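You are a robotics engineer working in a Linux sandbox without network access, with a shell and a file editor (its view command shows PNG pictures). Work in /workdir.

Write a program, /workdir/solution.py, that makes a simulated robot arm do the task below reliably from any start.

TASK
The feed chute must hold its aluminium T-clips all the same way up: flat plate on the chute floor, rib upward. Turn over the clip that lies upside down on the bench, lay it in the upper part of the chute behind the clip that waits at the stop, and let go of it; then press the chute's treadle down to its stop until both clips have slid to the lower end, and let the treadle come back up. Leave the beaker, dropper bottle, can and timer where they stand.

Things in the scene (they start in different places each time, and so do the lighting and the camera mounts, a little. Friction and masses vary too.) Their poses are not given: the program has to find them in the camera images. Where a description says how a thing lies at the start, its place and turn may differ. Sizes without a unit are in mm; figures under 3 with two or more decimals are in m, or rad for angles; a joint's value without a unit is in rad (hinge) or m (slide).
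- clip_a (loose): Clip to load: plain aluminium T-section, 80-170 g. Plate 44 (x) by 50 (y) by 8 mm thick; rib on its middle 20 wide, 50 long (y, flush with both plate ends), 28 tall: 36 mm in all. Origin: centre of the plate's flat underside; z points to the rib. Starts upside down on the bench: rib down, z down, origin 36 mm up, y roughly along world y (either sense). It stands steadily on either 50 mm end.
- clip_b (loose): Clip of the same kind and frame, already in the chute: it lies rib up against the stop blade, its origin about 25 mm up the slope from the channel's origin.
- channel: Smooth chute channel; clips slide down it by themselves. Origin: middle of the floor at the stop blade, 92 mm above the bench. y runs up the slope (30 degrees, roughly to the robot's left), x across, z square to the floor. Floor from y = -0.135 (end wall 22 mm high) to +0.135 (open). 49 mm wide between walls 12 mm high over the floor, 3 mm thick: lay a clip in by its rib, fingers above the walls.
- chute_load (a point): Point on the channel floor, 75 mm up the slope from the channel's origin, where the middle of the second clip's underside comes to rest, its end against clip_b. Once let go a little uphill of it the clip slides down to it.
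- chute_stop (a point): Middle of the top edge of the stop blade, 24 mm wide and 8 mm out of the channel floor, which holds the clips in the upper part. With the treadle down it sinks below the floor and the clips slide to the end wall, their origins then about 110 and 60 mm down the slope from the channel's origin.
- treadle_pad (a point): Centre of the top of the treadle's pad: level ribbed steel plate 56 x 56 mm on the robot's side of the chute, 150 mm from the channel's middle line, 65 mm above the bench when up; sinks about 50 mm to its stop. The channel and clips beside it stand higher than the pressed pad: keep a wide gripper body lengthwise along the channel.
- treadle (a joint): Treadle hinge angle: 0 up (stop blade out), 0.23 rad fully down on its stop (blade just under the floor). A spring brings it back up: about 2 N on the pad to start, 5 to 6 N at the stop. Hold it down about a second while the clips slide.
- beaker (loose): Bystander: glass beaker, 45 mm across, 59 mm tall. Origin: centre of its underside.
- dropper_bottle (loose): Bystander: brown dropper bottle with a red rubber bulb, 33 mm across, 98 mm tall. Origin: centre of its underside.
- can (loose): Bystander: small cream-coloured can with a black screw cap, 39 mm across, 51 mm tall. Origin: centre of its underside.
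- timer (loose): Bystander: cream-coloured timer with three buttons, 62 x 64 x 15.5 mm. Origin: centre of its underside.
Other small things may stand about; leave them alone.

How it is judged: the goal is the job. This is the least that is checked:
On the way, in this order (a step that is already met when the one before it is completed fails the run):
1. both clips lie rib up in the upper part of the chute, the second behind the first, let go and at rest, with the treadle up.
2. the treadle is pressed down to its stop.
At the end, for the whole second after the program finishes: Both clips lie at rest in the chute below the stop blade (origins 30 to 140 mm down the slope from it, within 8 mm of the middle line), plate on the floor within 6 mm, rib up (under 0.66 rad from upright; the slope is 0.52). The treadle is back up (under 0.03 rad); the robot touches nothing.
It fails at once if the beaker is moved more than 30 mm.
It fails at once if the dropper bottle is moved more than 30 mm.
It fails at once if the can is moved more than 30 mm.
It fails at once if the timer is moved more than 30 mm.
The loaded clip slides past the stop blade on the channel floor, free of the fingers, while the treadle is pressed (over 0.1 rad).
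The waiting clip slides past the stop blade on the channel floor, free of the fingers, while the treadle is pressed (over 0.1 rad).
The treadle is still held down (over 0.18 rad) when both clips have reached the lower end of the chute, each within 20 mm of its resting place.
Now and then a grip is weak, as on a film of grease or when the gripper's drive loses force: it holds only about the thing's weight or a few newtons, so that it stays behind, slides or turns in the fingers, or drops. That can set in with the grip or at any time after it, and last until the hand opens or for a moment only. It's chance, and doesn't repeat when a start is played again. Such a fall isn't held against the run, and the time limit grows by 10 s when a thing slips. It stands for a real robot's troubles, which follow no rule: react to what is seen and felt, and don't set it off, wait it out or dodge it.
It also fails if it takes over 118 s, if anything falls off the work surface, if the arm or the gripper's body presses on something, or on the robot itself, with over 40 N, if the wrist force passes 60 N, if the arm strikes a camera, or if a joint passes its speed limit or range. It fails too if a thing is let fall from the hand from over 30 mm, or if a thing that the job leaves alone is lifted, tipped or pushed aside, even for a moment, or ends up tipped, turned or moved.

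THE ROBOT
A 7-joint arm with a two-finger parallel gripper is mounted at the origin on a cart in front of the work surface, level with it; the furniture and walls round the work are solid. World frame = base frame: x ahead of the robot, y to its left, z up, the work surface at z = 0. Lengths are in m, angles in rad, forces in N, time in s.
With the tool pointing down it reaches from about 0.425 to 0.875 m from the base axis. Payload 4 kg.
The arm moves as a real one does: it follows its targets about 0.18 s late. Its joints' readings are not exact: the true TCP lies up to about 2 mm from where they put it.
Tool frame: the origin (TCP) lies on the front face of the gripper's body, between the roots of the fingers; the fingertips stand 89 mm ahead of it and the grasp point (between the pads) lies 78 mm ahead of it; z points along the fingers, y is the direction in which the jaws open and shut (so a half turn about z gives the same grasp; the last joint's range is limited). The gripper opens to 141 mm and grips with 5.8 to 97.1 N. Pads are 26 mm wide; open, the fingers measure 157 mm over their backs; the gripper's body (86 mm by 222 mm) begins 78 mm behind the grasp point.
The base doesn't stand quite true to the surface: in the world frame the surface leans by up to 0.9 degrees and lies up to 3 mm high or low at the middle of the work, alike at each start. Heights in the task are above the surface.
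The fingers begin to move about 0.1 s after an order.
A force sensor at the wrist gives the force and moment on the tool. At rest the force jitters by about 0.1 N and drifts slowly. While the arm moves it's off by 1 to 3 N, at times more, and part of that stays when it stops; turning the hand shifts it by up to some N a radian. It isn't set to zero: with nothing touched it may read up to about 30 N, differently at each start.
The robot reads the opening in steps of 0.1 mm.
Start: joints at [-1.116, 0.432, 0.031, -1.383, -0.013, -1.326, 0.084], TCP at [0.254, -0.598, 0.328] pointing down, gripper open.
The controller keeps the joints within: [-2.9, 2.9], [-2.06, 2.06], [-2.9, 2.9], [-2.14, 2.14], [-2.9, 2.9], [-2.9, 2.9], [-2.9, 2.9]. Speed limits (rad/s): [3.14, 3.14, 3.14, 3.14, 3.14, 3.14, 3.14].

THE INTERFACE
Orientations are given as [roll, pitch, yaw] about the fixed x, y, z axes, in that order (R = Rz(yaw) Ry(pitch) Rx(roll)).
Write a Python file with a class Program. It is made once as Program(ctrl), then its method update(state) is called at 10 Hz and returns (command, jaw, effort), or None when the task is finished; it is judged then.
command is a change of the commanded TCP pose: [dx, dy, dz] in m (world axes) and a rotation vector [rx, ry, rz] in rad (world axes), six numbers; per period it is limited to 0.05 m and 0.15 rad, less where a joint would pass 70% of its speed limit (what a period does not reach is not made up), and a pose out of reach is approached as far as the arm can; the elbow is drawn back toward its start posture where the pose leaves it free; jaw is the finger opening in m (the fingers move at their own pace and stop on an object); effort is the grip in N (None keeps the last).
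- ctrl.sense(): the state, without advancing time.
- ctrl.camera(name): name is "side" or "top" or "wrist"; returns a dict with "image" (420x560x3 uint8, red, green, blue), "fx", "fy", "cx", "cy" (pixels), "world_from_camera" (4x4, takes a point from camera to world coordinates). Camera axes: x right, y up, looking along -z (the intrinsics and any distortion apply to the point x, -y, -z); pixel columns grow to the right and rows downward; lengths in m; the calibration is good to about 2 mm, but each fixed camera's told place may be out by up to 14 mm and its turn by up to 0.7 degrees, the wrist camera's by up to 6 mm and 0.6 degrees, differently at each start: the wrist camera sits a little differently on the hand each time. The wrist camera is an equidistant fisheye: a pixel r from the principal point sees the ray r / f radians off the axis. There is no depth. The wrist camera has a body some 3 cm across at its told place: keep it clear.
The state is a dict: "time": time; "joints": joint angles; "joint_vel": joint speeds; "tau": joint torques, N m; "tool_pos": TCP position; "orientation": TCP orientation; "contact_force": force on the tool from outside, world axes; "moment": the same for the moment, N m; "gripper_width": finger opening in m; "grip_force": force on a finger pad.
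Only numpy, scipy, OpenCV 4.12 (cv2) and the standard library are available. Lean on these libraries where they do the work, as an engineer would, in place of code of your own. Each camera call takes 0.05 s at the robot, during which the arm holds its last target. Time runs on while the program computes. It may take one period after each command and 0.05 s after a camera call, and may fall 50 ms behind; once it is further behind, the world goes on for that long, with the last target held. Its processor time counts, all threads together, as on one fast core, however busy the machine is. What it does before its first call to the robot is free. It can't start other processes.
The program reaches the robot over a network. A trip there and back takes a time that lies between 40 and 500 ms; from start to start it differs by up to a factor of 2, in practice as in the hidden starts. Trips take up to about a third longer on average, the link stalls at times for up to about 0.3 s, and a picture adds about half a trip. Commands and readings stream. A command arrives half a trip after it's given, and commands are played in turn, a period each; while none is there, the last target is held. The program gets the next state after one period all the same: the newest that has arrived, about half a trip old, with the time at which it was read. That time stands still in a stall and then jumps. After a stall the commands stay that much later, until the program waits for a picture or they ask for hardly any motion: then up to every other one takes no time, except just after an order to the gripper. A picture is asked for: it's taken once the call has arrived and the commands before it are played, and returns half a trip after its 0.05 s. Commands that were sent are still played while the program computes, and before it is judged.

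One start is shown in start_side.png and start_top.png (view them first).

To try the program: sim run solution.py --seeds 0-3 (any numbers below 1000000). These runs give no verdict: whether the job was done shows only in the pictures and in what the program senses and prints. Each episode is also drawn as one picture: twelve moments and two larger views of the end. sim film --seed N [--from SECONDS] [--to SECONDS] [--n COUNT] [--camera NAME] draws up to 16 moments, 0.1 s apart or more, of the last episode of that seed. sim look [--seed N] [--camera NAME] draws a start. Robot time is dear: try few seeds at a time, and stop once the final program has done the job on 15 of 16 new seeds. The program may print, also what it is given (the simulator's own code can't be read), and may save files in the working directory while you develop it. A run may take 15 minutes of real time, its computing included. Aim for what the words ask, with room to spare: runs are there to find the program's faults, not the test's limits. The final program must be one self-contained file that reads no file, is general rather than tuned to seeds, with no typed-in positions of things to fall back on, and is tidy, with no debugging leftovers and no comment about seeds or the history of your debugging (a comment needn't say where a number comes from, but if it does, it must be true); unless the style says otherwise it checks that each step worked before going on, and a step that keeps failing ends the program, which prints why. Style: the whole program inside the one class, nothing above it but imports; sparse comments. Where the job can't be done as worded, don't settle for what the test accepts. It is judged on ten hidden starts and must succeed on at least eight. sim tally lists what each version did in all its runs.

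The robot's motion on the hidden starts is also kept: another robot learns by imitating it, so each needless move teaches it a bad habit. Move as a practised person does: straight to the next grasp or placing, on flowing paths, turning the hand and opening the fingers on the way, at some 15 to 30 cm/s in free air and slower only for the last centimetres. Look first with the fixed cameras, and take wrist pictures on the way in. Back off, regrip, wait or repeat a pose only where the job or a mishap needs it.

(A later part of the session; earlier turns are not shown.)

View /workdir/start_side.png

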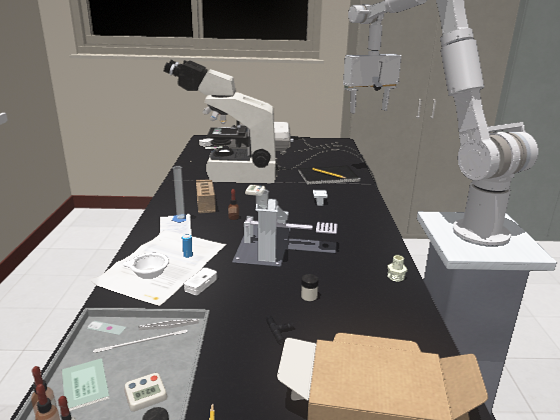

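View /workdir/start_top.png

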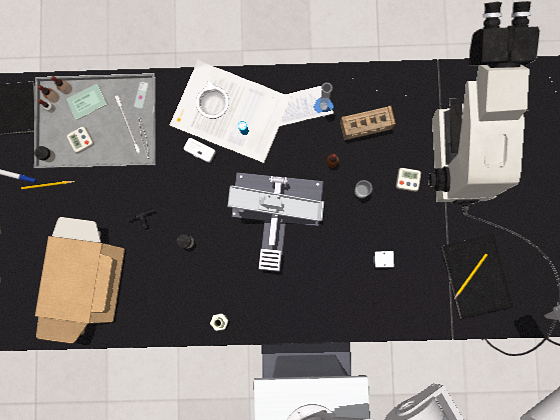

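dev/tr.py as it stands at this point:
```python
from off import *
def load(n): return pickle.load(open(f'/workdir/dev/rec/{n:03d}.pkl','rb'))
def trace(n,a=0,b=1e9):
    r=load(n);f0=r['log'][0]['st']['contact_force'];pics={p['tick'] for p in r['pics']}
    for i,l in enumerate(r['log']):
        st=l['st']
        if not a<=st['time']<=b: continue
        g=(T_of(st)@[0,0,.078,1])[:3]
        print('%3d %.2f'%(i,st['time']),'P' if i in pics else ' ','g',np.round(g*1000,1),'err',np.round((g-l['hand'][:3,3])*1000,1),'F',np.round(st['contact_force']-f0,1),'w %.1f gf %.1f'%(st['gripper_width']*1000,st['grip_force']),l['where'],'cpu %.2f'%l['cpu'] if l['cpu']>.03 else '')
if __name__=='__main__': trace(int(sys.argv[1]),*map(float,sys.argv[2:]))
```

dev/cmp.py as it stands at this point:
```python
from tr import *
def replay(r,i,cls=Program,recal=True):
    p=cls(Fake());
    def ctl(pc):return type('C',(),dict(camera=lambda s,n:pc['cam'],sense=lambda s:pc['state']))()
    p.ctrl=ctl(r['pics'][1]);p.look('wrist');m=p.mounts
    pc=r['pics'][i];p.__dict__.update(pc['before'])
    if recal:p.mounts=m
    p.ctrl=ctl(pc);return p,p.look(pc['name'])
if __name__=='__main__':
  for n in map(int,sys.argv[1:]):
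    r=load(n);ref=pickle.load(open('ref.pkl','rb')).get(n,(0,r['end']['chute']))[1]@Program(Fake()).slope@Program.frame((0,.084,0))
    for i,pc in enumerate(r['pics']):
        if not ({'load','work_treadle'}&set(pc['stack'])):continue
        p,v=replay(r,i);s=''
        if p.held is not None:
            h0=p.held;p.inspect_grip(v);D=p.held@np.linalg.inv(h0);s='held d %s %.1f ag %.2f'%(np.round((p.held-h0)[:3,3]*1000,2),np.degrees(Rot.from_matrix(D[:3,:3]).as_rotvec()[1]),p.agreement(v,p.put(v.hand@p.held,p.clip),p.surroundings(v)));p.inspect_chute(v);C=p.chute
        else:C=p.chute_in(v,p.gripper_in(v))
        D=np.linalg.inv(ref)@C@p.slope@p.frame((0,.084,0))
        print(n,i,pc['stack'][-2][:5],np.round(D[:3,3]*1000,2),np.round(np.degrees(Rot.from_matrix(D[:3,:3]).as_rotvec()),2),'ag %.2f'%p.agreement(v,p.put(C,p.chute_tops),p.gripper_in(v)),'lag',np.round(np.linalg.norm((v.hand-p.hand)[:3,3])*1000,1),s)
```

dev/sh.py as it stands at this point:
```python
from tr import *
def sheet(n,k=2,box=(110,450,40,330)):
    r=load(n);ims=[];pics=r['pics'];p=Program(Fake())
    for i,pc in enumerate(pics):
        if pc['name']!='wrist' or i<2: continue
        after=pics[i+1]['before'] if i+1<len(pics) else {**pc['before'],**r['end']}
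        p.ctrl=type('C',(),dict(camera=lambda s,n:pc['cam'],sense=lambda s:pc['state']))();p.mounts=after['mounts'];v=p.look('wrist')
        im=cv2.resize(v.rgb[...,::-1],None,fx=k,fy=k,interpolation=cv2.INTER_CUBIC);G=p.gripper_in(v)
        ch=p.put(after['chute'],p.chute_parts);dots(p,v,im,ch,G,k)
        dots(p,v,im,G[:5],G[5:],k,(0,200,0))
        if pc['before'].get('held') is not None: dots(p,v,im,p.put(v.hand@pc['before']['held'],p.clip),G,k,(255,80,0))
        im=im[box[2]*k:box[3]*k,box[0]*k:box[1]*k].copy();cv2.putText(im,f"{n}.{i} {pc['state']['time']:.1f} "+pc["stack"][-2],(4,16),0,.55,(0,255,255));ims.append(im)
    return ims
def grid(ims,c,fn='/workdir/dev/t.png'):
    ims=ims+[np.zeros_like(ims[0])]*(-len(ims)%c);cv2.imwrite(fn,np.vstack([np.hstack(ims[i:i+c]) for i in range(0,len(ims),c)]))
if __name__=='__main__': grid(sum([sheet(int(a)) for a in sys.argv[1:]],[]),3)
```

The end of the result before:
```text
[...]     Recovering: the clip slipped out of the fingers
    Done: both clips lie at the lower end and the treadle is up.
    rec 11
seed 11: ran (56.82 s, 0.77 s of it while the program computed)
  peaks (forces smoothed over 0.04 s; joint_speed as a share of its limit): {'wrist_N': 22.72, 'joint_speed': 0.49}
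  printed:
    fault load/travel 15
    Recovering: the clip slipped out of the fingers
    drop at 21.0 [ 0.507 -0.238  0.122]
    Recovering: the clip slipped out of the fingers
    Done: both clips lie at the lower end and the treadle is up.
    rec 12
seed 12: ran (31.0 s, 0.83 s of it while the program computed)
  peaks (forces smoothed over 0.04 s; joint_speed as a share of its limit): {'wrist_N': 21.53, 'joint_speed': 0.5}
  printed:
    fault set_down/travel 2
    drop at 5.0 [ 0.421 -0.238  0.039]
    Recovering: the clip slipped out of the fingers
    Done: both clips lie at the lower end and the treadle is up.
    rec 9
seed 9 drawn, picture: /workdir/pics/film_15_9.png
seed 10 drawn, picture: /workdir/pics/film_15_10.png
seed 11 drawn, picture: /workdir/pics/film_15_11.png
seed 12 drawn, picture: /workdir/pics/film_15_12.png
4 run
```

```bash
cd /workdir/dev; export OMP_NUM_THREADS=1; cat > ph.py <<'E'
from tr import *
from sh import grid
def phases(n):
    r=load(n);last=None;out=[]
    for l in r['log']:
        w=l['where'].replace('/move','').replace('/wait','').replace('fetch/','').replace('/travel','~')
        if w!=last: out.append('%.1f %s[w%d]'%(l['st']['time'],w,l['st']['gripper_width']*1000));last=w
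    print(n,' | '.join(out))
def thumbs(n):
    out=[]
    for i,pc in enumerate(load(n)['pics']):
        if i<2:continue
        im=pc['cam']['image'][20:330,110:490,::-1].copy();cv2.putText(im,f"{n}.{i} {pc['state']['time']:.1f} "+pc['stack'][-2],(4,16),0,.5,(0,255,255));out.append(im)
    return out
if __name__=='__main__':
    ims=[]
    for a in sys.argv[1:]:phases(int(a));ims+=thumbs(int(a))
    grid(ims,5)
E
python3 ph.py 10 11 12; python3 sm.py 9 10 11 12
```

View /workdir/dev/t.png

```text
10 0.0 reach_for~[w140] | 3.2 reach_for[w66] | 4.7 close[w66] | 5.4 set_down~[w43] | 7.5 search[w43] | 8.7 search/put_down_blind~[w43] | 10.2 search/put_down_blind[w43] | 11.3 search/release[w43] | 11.5 search~[w43] | 12.4 reach_for~[w66] | 14.6 reach_for[w66] | 16.1 close[w66] | 16.8 set_down~[w43] | 18.8 set_down[w43] | 20.2 set_down/release[w43] | 20.3 fetch[w43] | 22.4 close[w66] | 23.4 load~[w19] | 25.9 load[w19] | 28.3 load/release[w19] | 28.5 load~[w19] | 30.5 work_treadle/press[w0] | 35.0 end[w0]
11 0.0 reach_for~[w140] | 3.1 reach_for[w66] | 4.5 close[w66] | 5.1 set_down~[w43] | 7.2 set_down[w43] | 8.6 set_down/release[w43] | 8.7 fetch[w43] | 10.8 close[w66] | 11.7 load~[w19] | 13.1 search[w8] | 13.7 search/release[w0] | 14.0 search~[w0] | 20.2 reach_for~[w66] | 22.6 reach_for[w72] | 24.0 close[w72] | 24.6 set_down~[w49] | 26.9 set_down[w49] | 28.2 set_down/release[w49] | 28.4 reach_for~[w49] | 30.8 reach_for[w66] | 32.3 close[w66] | 32.9 set_down~[w43] | 35.4 set_down[w43] | 36.6 set_down/release[w43] | 36.9 fetch[w43] | 39.0 close[w66] | 39.8 load~[w19] | 42.2 load[w19] | 44.4 load/release[w19] | 44.6 load~[w19] | 46.6 work_treadle/press[w0] | 51.1 end[w0]
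12 0.0 reach_for~[w140] | 4.2 reach_for[w66] | 5.8 close[w66] | 6.4 set_down~[w43] | 8.4 set_down[w43] | 9.6 set_down/release[w43] | 9.8 fetch[w43] | 12.0 close[w66] | 12.8 load~[w19] | 13.6 search[w4] | 14.2 search/release[w0] | 14.4 search~[w0] | 15.8 reach_for~[w66] | 18.1 reach_for[w66] | 19.5 close[w66] | 20.3 load~[w19] | 21.7 search[w14] | 22.3 search/release[w0] | 22.6 search~[w0] | 23.8 reach_for~[w66] | 27.0 reach_for[w72] | 28.3 close[w72] | 29.0 set_down~[w49] | 30.8 set_down[w49] | 32.0 set_down/release[w49] | 32.2 reach_for~[w49] | 34.6 reach_for[w66] | 36.0 close[w66] | 36.6 set_down~[w43] | 39.1 set_down[w43] | 40.4 set_down/release[w43] | 40.6 fetch[w43] | 42.7 close[w66] | 43.5 load~[w19] | 45.9 load[w19] | 48.3 load/release[w19] | 48.5 load~[w19] | 50.5 work_treadle/press[w0] | 54.8 end[w0]
== rec 9 T 29.1 mount [ 0.5  -2.55 -2.64  0.17 -0.13  0.09] top [ -1.2 -14.8] bz -2.1 lean 0.12 chute [501.3 260.1   1.6] [ 0.11 -0.49]
   qmin [-1.12  0.04 -0.34 -2.06 -0.55 -1.52  0.09] qmax [ 0.68  0.78  0.49 -1.38  0.63 -0.76  2.67] maxcpu [0.24 0.55 1.26]
   closed t 4.7 w 43.8 err [0.5 1.5 0.2] dF [0.2 0.7 2.1]
   released search t 6.4 err [-0.4  0.1 -0.6] Fz [-0.   0.4  0.3  0.1  0.  -0.1  0.   0.   0.2 -0.3]
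   closed t 11.3 w 43.8 err [0.6 1.7 0. ] dF [0.2 0.8 2.2]
   released set_down t 14.7 err [-0.2 -0.1 -0.1] Fz [-0.8 -1.1 -1.2 -1.7 -1.1 -1.1  0.2  0.2  0.1 -0.3]
   closed t 17.5 w 19.9 err [ 0.4  1.4 -0. ] dF [-0.1 -0.1  1.3]
   released load t 22.8 err [-0.2 -0.7  0.3] Fz [-0.9 -1.2 -1.  -1.1 -1.1  0.8  1.9  0.3 -0.1  0.3]
   press ticks creep 6 Fmax 21.9 ticks>8N 13
== rec 10 T 35.0 mount [-1.75 -0.4  -0.57 -0.18  0.16 -0.01] top [-13.8  -6. ] bz -3.5 lean 0.1 chute [563.4 197.8   0.1] [ 0.2 -0.4]
   qmin [-1.12  0.09 -0.32 -2.04 -0.51 -1.33  0.09] qmax [ 0.54  0.8   0.41 -1.38  0.84 -0.69  2.48] maxcpu [0.2  0.57 1.1 ]
   closed t 5.3 w 43.8 err [0.4 0.5 0.1] dF [-0.2  0.2  0.7]
   released search t 11.4 err [-0.7 -9.7 -2.7] Fz [-1.4  1.6 10.3 12.3  8.5 13.1  8.7  5.7 -0.5 -0.6]
   closed t 16.7 w 43.8 err [-0.2 -0.6  0.1] dF [-0.5  0.2  3.3]
   released set_down t 20.2 err [-0.2 -0.   0.2] Fz [-1.2 -1.  -1.4 -1.6 -1.5 -1.6 -1.4  0.5  0.4  0.3]
   closed t 23.3 w 19.9 err [ 0.5  2.4 -0.1] dF [ 0.2 -0.   1. ]
   released load t 28.4 err [-0.2 -0.1  0.7] Fz [-1.9 -1.6 -1.7 -1.8 -1.6 -1.6 -1.9  1.4 -0.3 -0.2]
   press ticks creep 7 Fmax 23.1 ticks>8N 13
== rec 11 T 51.1 mount [ 4.09  0.84  5.24  0.15 -0.1  -0.26] top [ 1.  -8.9] bz -2.5 lean 0.08 chute [597.5  50.8  -1.1] [ 0.15 -0.42]
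   qmin [-1.12  0.15 -0.57 -2.07 -0.57 -1.78 -2.14] qmax [ 0.51  0.88  0.41 -1.28  0.82 -0.7   2.47] maxcpu [0.62 0.89 0.94]
   closed t 4.8 w 43.8 err [-0.2  0.2  0. ] dF [-0.5  0.1  2.4]
   released set_down t 8.7 err [-0.3 -0.1  0.2] Fz [-0.7 -0.6 -1.1 -1.2 -0.8 -1.3 -1.2 -1.   0.1  0.6]
   closed t 11.5 w 19.9 err [ 0.1  0.7 -0.1] dF [-0.1  0.1  0.1]
   released search t 13.9 err [-1.9  2.5  0.9] Fz [ 0.7 -0.3  0.7  0.1 -0.4 -0.2 -0.   0.1 -0.1 -0. ]
   closed t 24.5 w 49.9 err [-1.   0.2 -0.1] dF [0.5 0.1 2. ]
   released set_down t 28.3 err [-0.9  0.2  1.1] Fz [-0.9 -0.9 -0.9 -0.9 -1.2  5.7  8.8  9.5  2.  -0.2]
   closed t 32.8 w 43.8 err [-0.4 -0.  -0.1] dF [1.5 0.2 4.6]
   released set_down t 36.8 err [-0.8 -0.3 -1. ] Fz [-0.2 -1.2 -1.1 -1.  -1.  -1.2 -0.9  0.5  0.  -0.4]
   closed t 39.7 w 19.9 err [ 0.1  1.  -0.3] dF [-0.3  0.1 -0.8]
   released load t 44.5 err [-0.4 -0.1 -0. ] Fz [-1.3 -0.8 -0.9 -0.8 -1.3 -0.9 -0.3  0.2  0.  -0.4]
   press ticks creep 8 Fmax 25.2 ticks>8N 15
== rec 12 T 54.8 mount [-0.58  2.08  4.45  0.21  0.41  0.17] top [16.3 -1.3] bz -2.1 lean 0.0 chute [649.4  36.7  -2.6] [ 0.41 -0.4 ]
   qmin [-1.17  0.19 -0.55 -2.04 -0.55 -1.77 -2.16] qmax [ 0.51  1.02  0.33 -1.24  0.78 -0.73  2.5 ] maxcpu [0.52 0.92 0.94]
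   closed t 6.3 w 43.8 err [0.1 0.4 0.2] dF [-0.4 -0.   1.8]
   released set_down t 9.7 err [ 0.4 -0.   0.2] Fz [-1.1 -1.  -2.  -1.5 -1.7 -1.4 -1.4  0.4  0.4 -0.6]
   closed t 12.7 w 19.9 err [ 0.7  1.5 -0.2] dF [ 0.4 -0.1  1.1]
   released search t 14.3 err [-1.7 -2.3 -1.1] Fz [-0.2  1.1  2.2  0.2 -0.2  0.   0.  -0.   0.3 -0.3]
   closed t 20.2 w 19.9 err [1.2 1.9 0.1] dF [0.5 0.1 2.2]
   released search t 22.5 err [-1.6  1.6 -0. ] Fz [ 0.7  0.1  0.4 -0.3 -0.2 -0.1  0.1 -0.1  0.1 -0. ]
   closed t 28.9 w 49.9 err [-1.8  0.  -0.5] dF [-0.1  0.2  2.2]
   released set_down t 32.1 err [-1.   0.3 -0.3] Fz [-1.1 -1.3 -1.2 -1.2 -1.4  2.   2.  -0.  -0.4 -0.3]
   closed t 36.5 w 43.8 err [-0.4  0.  -0.2] dF [ 2.1 -0.3 10.5]
   released set_down t 40.5 err [-0.9 -0.4 -1.5] Fz [-1.2 -1.3 -1.1 -1.5 -1.5 -1.5 -1.3  0.1  0.4  0.1]
   closed t 43.4 w 19.9 err [-0.1  0.9 -0.3] dF [-0.4 -0.1 -0.4]
   released load t 48.4 err [-0.3 -0.6  0.7] Fz [-1.5 -1.7 -1.6 -1.  -1.1 -1.3  0.2  0.6  0.4  0. ]
   press ticks creep 6 Fmax 22.5 ticks>8N 14
```

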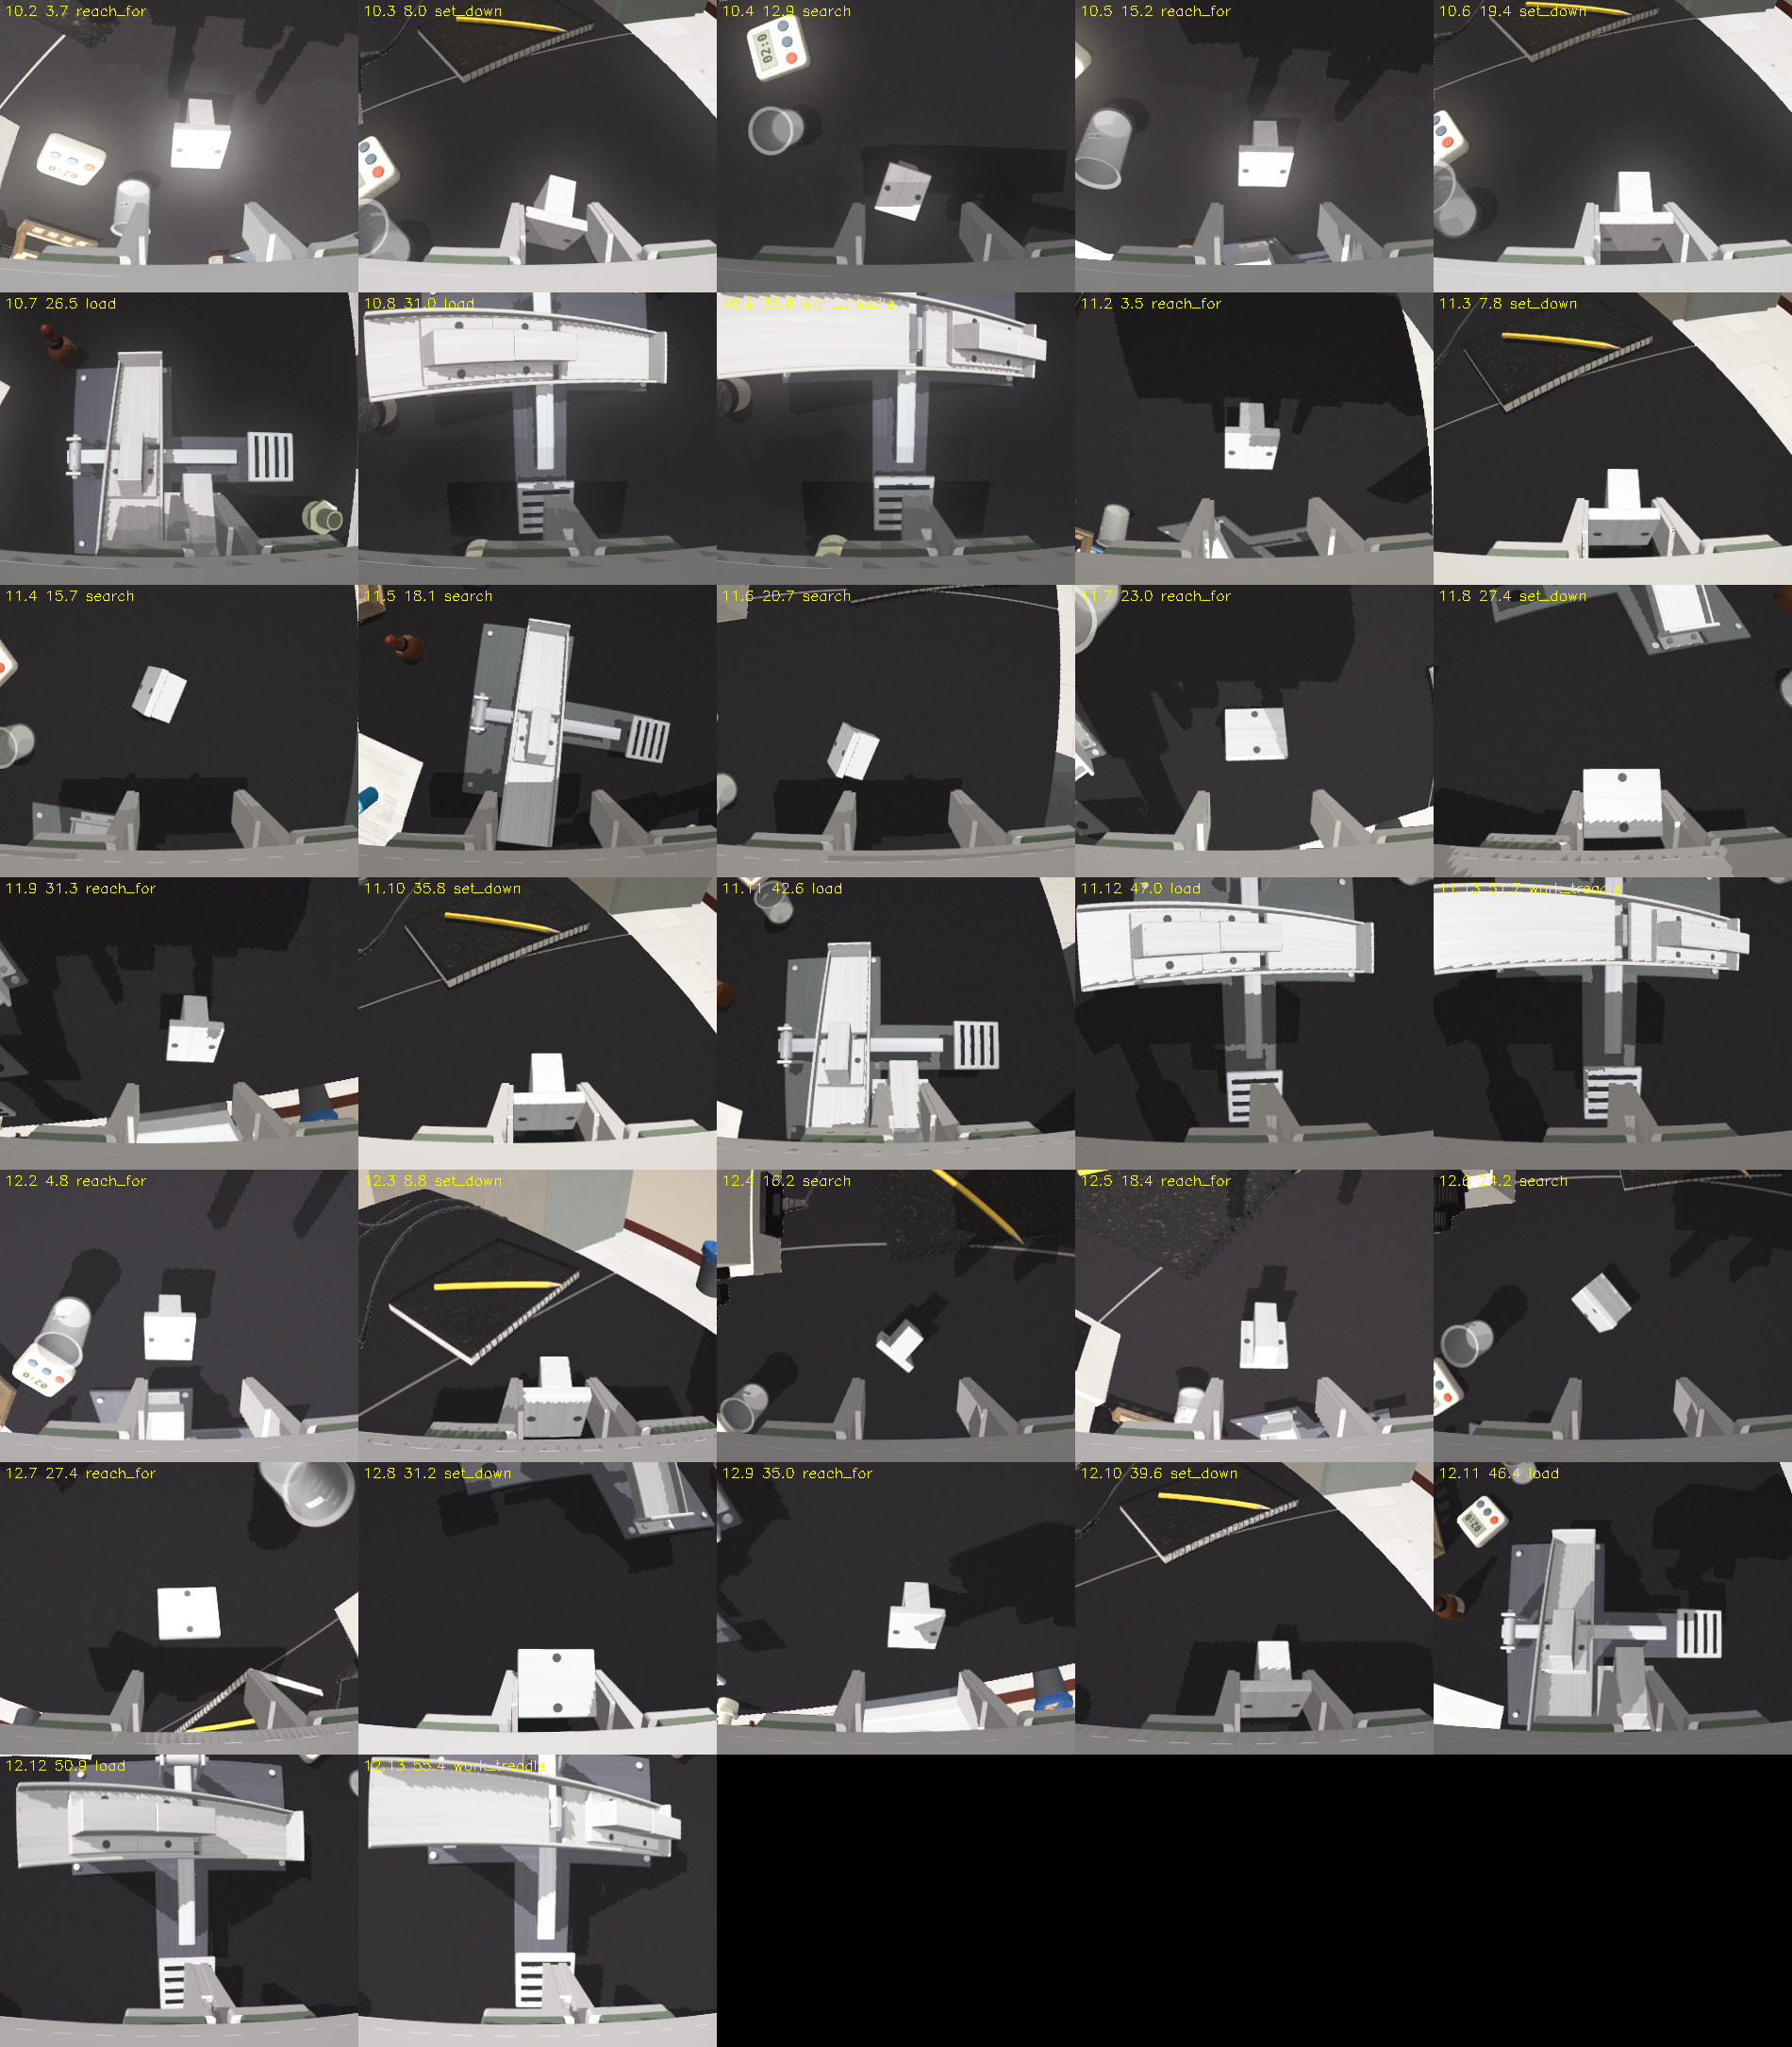

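```bash
cd /workdir/dev; export OMP_NUM_THREADS=1; python3 tr.py 12 12.5 14; cat > fc.py <<'E'
from cmp import *
from sh import grid
def full(n,i):
    r=load(n);p=Program(Fake(r['pics'][0]['cam']['image']))
    cams=iter(r['pics'][:2]);p.ctrl=type('C',(),dict(camera=lambda s,n:next(cams)['cam'],sense=lambda s:r['pics'][1]['state']))();p.survey();m=p.mounts
    pc=r['pics'][i];p.__dict__.update(pc['before']);p.mounts=m;p.ctrl=type('C',(),dict(camera=lambda s,n:pc['cam'],sense=lambda s:pc['state']))();return p,p.look('wrist')
if __name__=='__main__':
  ims=[]
  for a in sys.argv[1:]:
    p,v=full(*map(int,a.split('.')));cs=p.clip_score;out=[]
    def spy(view,pose,o):
        s=cs(view,pose,o);out.append((s,p.agreement(view,p.put(pose,p.clip),o),pose,o));return s
    p.clip_score=spy;t=time.process_time();c=p.find_clip(v,p.rests,np.radians(np.arange(0,360,15)));print(a,c is not None,'%.2f'%(time.process_time()-t),[(round(float(s),2),round(float(g),2),round(float(T[2,2]),1),np.round(T[:2,3],2).tolist()) for s,g,T,o in sorted(out,key=lambda x:-x[0])[:5]])
    im=cv2.resize(v.rgb[...,::-1],None,fx=5,fy=5,interpolation=cv2.INTER_CUBIC)
    if out:
        s,g,T,o=max(out,key=lambda x:x[0]);dots(p,v,im,p.put(T,p.clip),o,5);q=np.clip((p.project(v,T[:3,3])*5).astype(int),250,[2550,1850]);ims.append(im[q[1]-250:q[1]+250,q[0]-250:q[0]+250])
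  grid(ims,4)
E
python3 fc.py 11.4 11.5 11.6 10.4 12.4 12.6 9.3
```

View /workdir/dev/t.png

```text
105 12.59   g [ 488.1 -301.9   30.2] err [-0.6 -0.3  0. ] F [-0.2 -0.2  0.1] w 36.7 gf 0.0 fetch/close/wait 
106 12.69   g [ 489.1 -300.6   30.2] err [0.3 1.  0. ] F [-0.5 -0.4 -0.6] w 22.5 gf 0.0 fetch/close/wait 
107 12.78   g [ 489.5 -300.    30.1] err [ 0.7  1.5 -4.8] F [-0.6 -0.6  0.7] w 19.9 gf 19.8 load/travel/move 
108 12.88   g [ 489.5 -300.    30.2] err [  0.4   0.3 -14.5] F [-0.  -0.   0.9] w 19.9 gf 19.9 load/travel/move 
109 12.99   g [ 489.4 -300.1   29.9] err [ -1.   -3.7 -28.9] F [-0.2 -0.3  0.3] w 19.9 gf 8.5 load/travel/move 
110 13.08   g [ 489.3 -300.1   29.9] err [ -3.7 -12.4 -46. ] F [-0.3 -0.1  0.4] w 19.9 gf 8.3 load/travel/move 
111 13.11   g [ 489.3 -300.1   29.8] err [ -8.2 -26.7 -64. ] F [ 0.  -0.1  0.3] w 19.9 gf 8.3 load/travel/move 
112 13.29   g [ 488.  -299.3   32.4] err [-15.  -43.5 -77.2] F [-0.5 -0.  -1.6] w 19.9 gf 8.3 load/travel/move 
113 13.38   g [ 487.7 -300.2   39.7] err [-21.2 -63.3 -83.3] F [-0.4  0.2 -2.2] w 19.9 gf 8.3 load/travel/move 
114 13.47   g [ 488.5 -302.1   51.9] err [-26.6 -85.1 -82.8] F [-2.  -2.5 -2.1] w 19.8 gf 8.3 load/travel/move 
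115 13.59   g [ 493.  -292.3   72.6] err [-22.  -75.2 -62.1] F [-0.9 -1.4 -0.2] w 4.4 gf 0.0 search/wait 
116 13.69   g [ 497.  -278.6   89.9] err [-18.1 -61.6 -44.7] F [-0.9 -1.  -0.1] w 0.5 gf 0.0 search/wait 
117 13.73   g [ 499.3 -272.2   96.9] err [-15.7 -55.1 -37.8] F [-0.5  0.3  1.1] w 0.5 gf 0.0 search/wait 
118 13.88   g [ 506.3 -249.5  116. ] err [ -8.8 -32.5 -18.7] F [ 0.4 -0.7 -0.2] w 0.5 gf 0.0 search/wait 
119 13.97   g [ 512.6 -231.2  127.3] err [ -2.5 -14.1  -7.4] F [-0.1 -0.2  1.1] w 0.5 gf 0.0 search/wait 
11.4 False 0.50 [(0.59, 0.89, -1.0, [0.5, -0.21]), (0.56, 0.86, -0.4, [0.49, -0.21]), (0.54, 0.84, 1.0, [0.5, -0.21])]
11.5 False 0.37 []
11.6 True 0.33 [(1.2, 1.0, -0.4, [0.52, -0.22]), (0.45, 0.75, 1.0, [0.5, -0.21]), (0.41, 0.71, -1.0, [0.51, -0.21])]
10.4 True 0.53 [(1.18, 0.98, -1.0, [0.5, -0.15]), (0.9, 0.8, 1.0, [0.5, -0.15]), (0.47, 0.77, -0.4, [0.52, -0.15]), (0.43, 0.58, 1.0, [0.64, -0.3]), (0.29, 0.59, -1.0, [0.63, -0.3])]
12.4 True 0.47 [(0.99, 0.99, 0.0, [0.51, -0.28]), (0.47, 0.47, -0.4, [0.5, -0.27])]
12.6 True 0.28 [(1.2, 1.0, -0.4, [0.55, -0.24]), (0.63, 0.93, -1.0, [0.54, -0.25]), (0.59, 0.89, 1.0, [0.54, -0.25])]
9.3 True 0.58 [(1.17, 0.97, -1.0, [0.42, -0.24]), (0.98, 0.78, 1.0, [0.42, -0.23]), (0.5, 0.5, 0.0, [0.42, -0.22]), (0.49, 0.79, -1.0, [0.64, -0.28]), (0.47, 0.77, -0.4, [0.43, -0.23])]
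```

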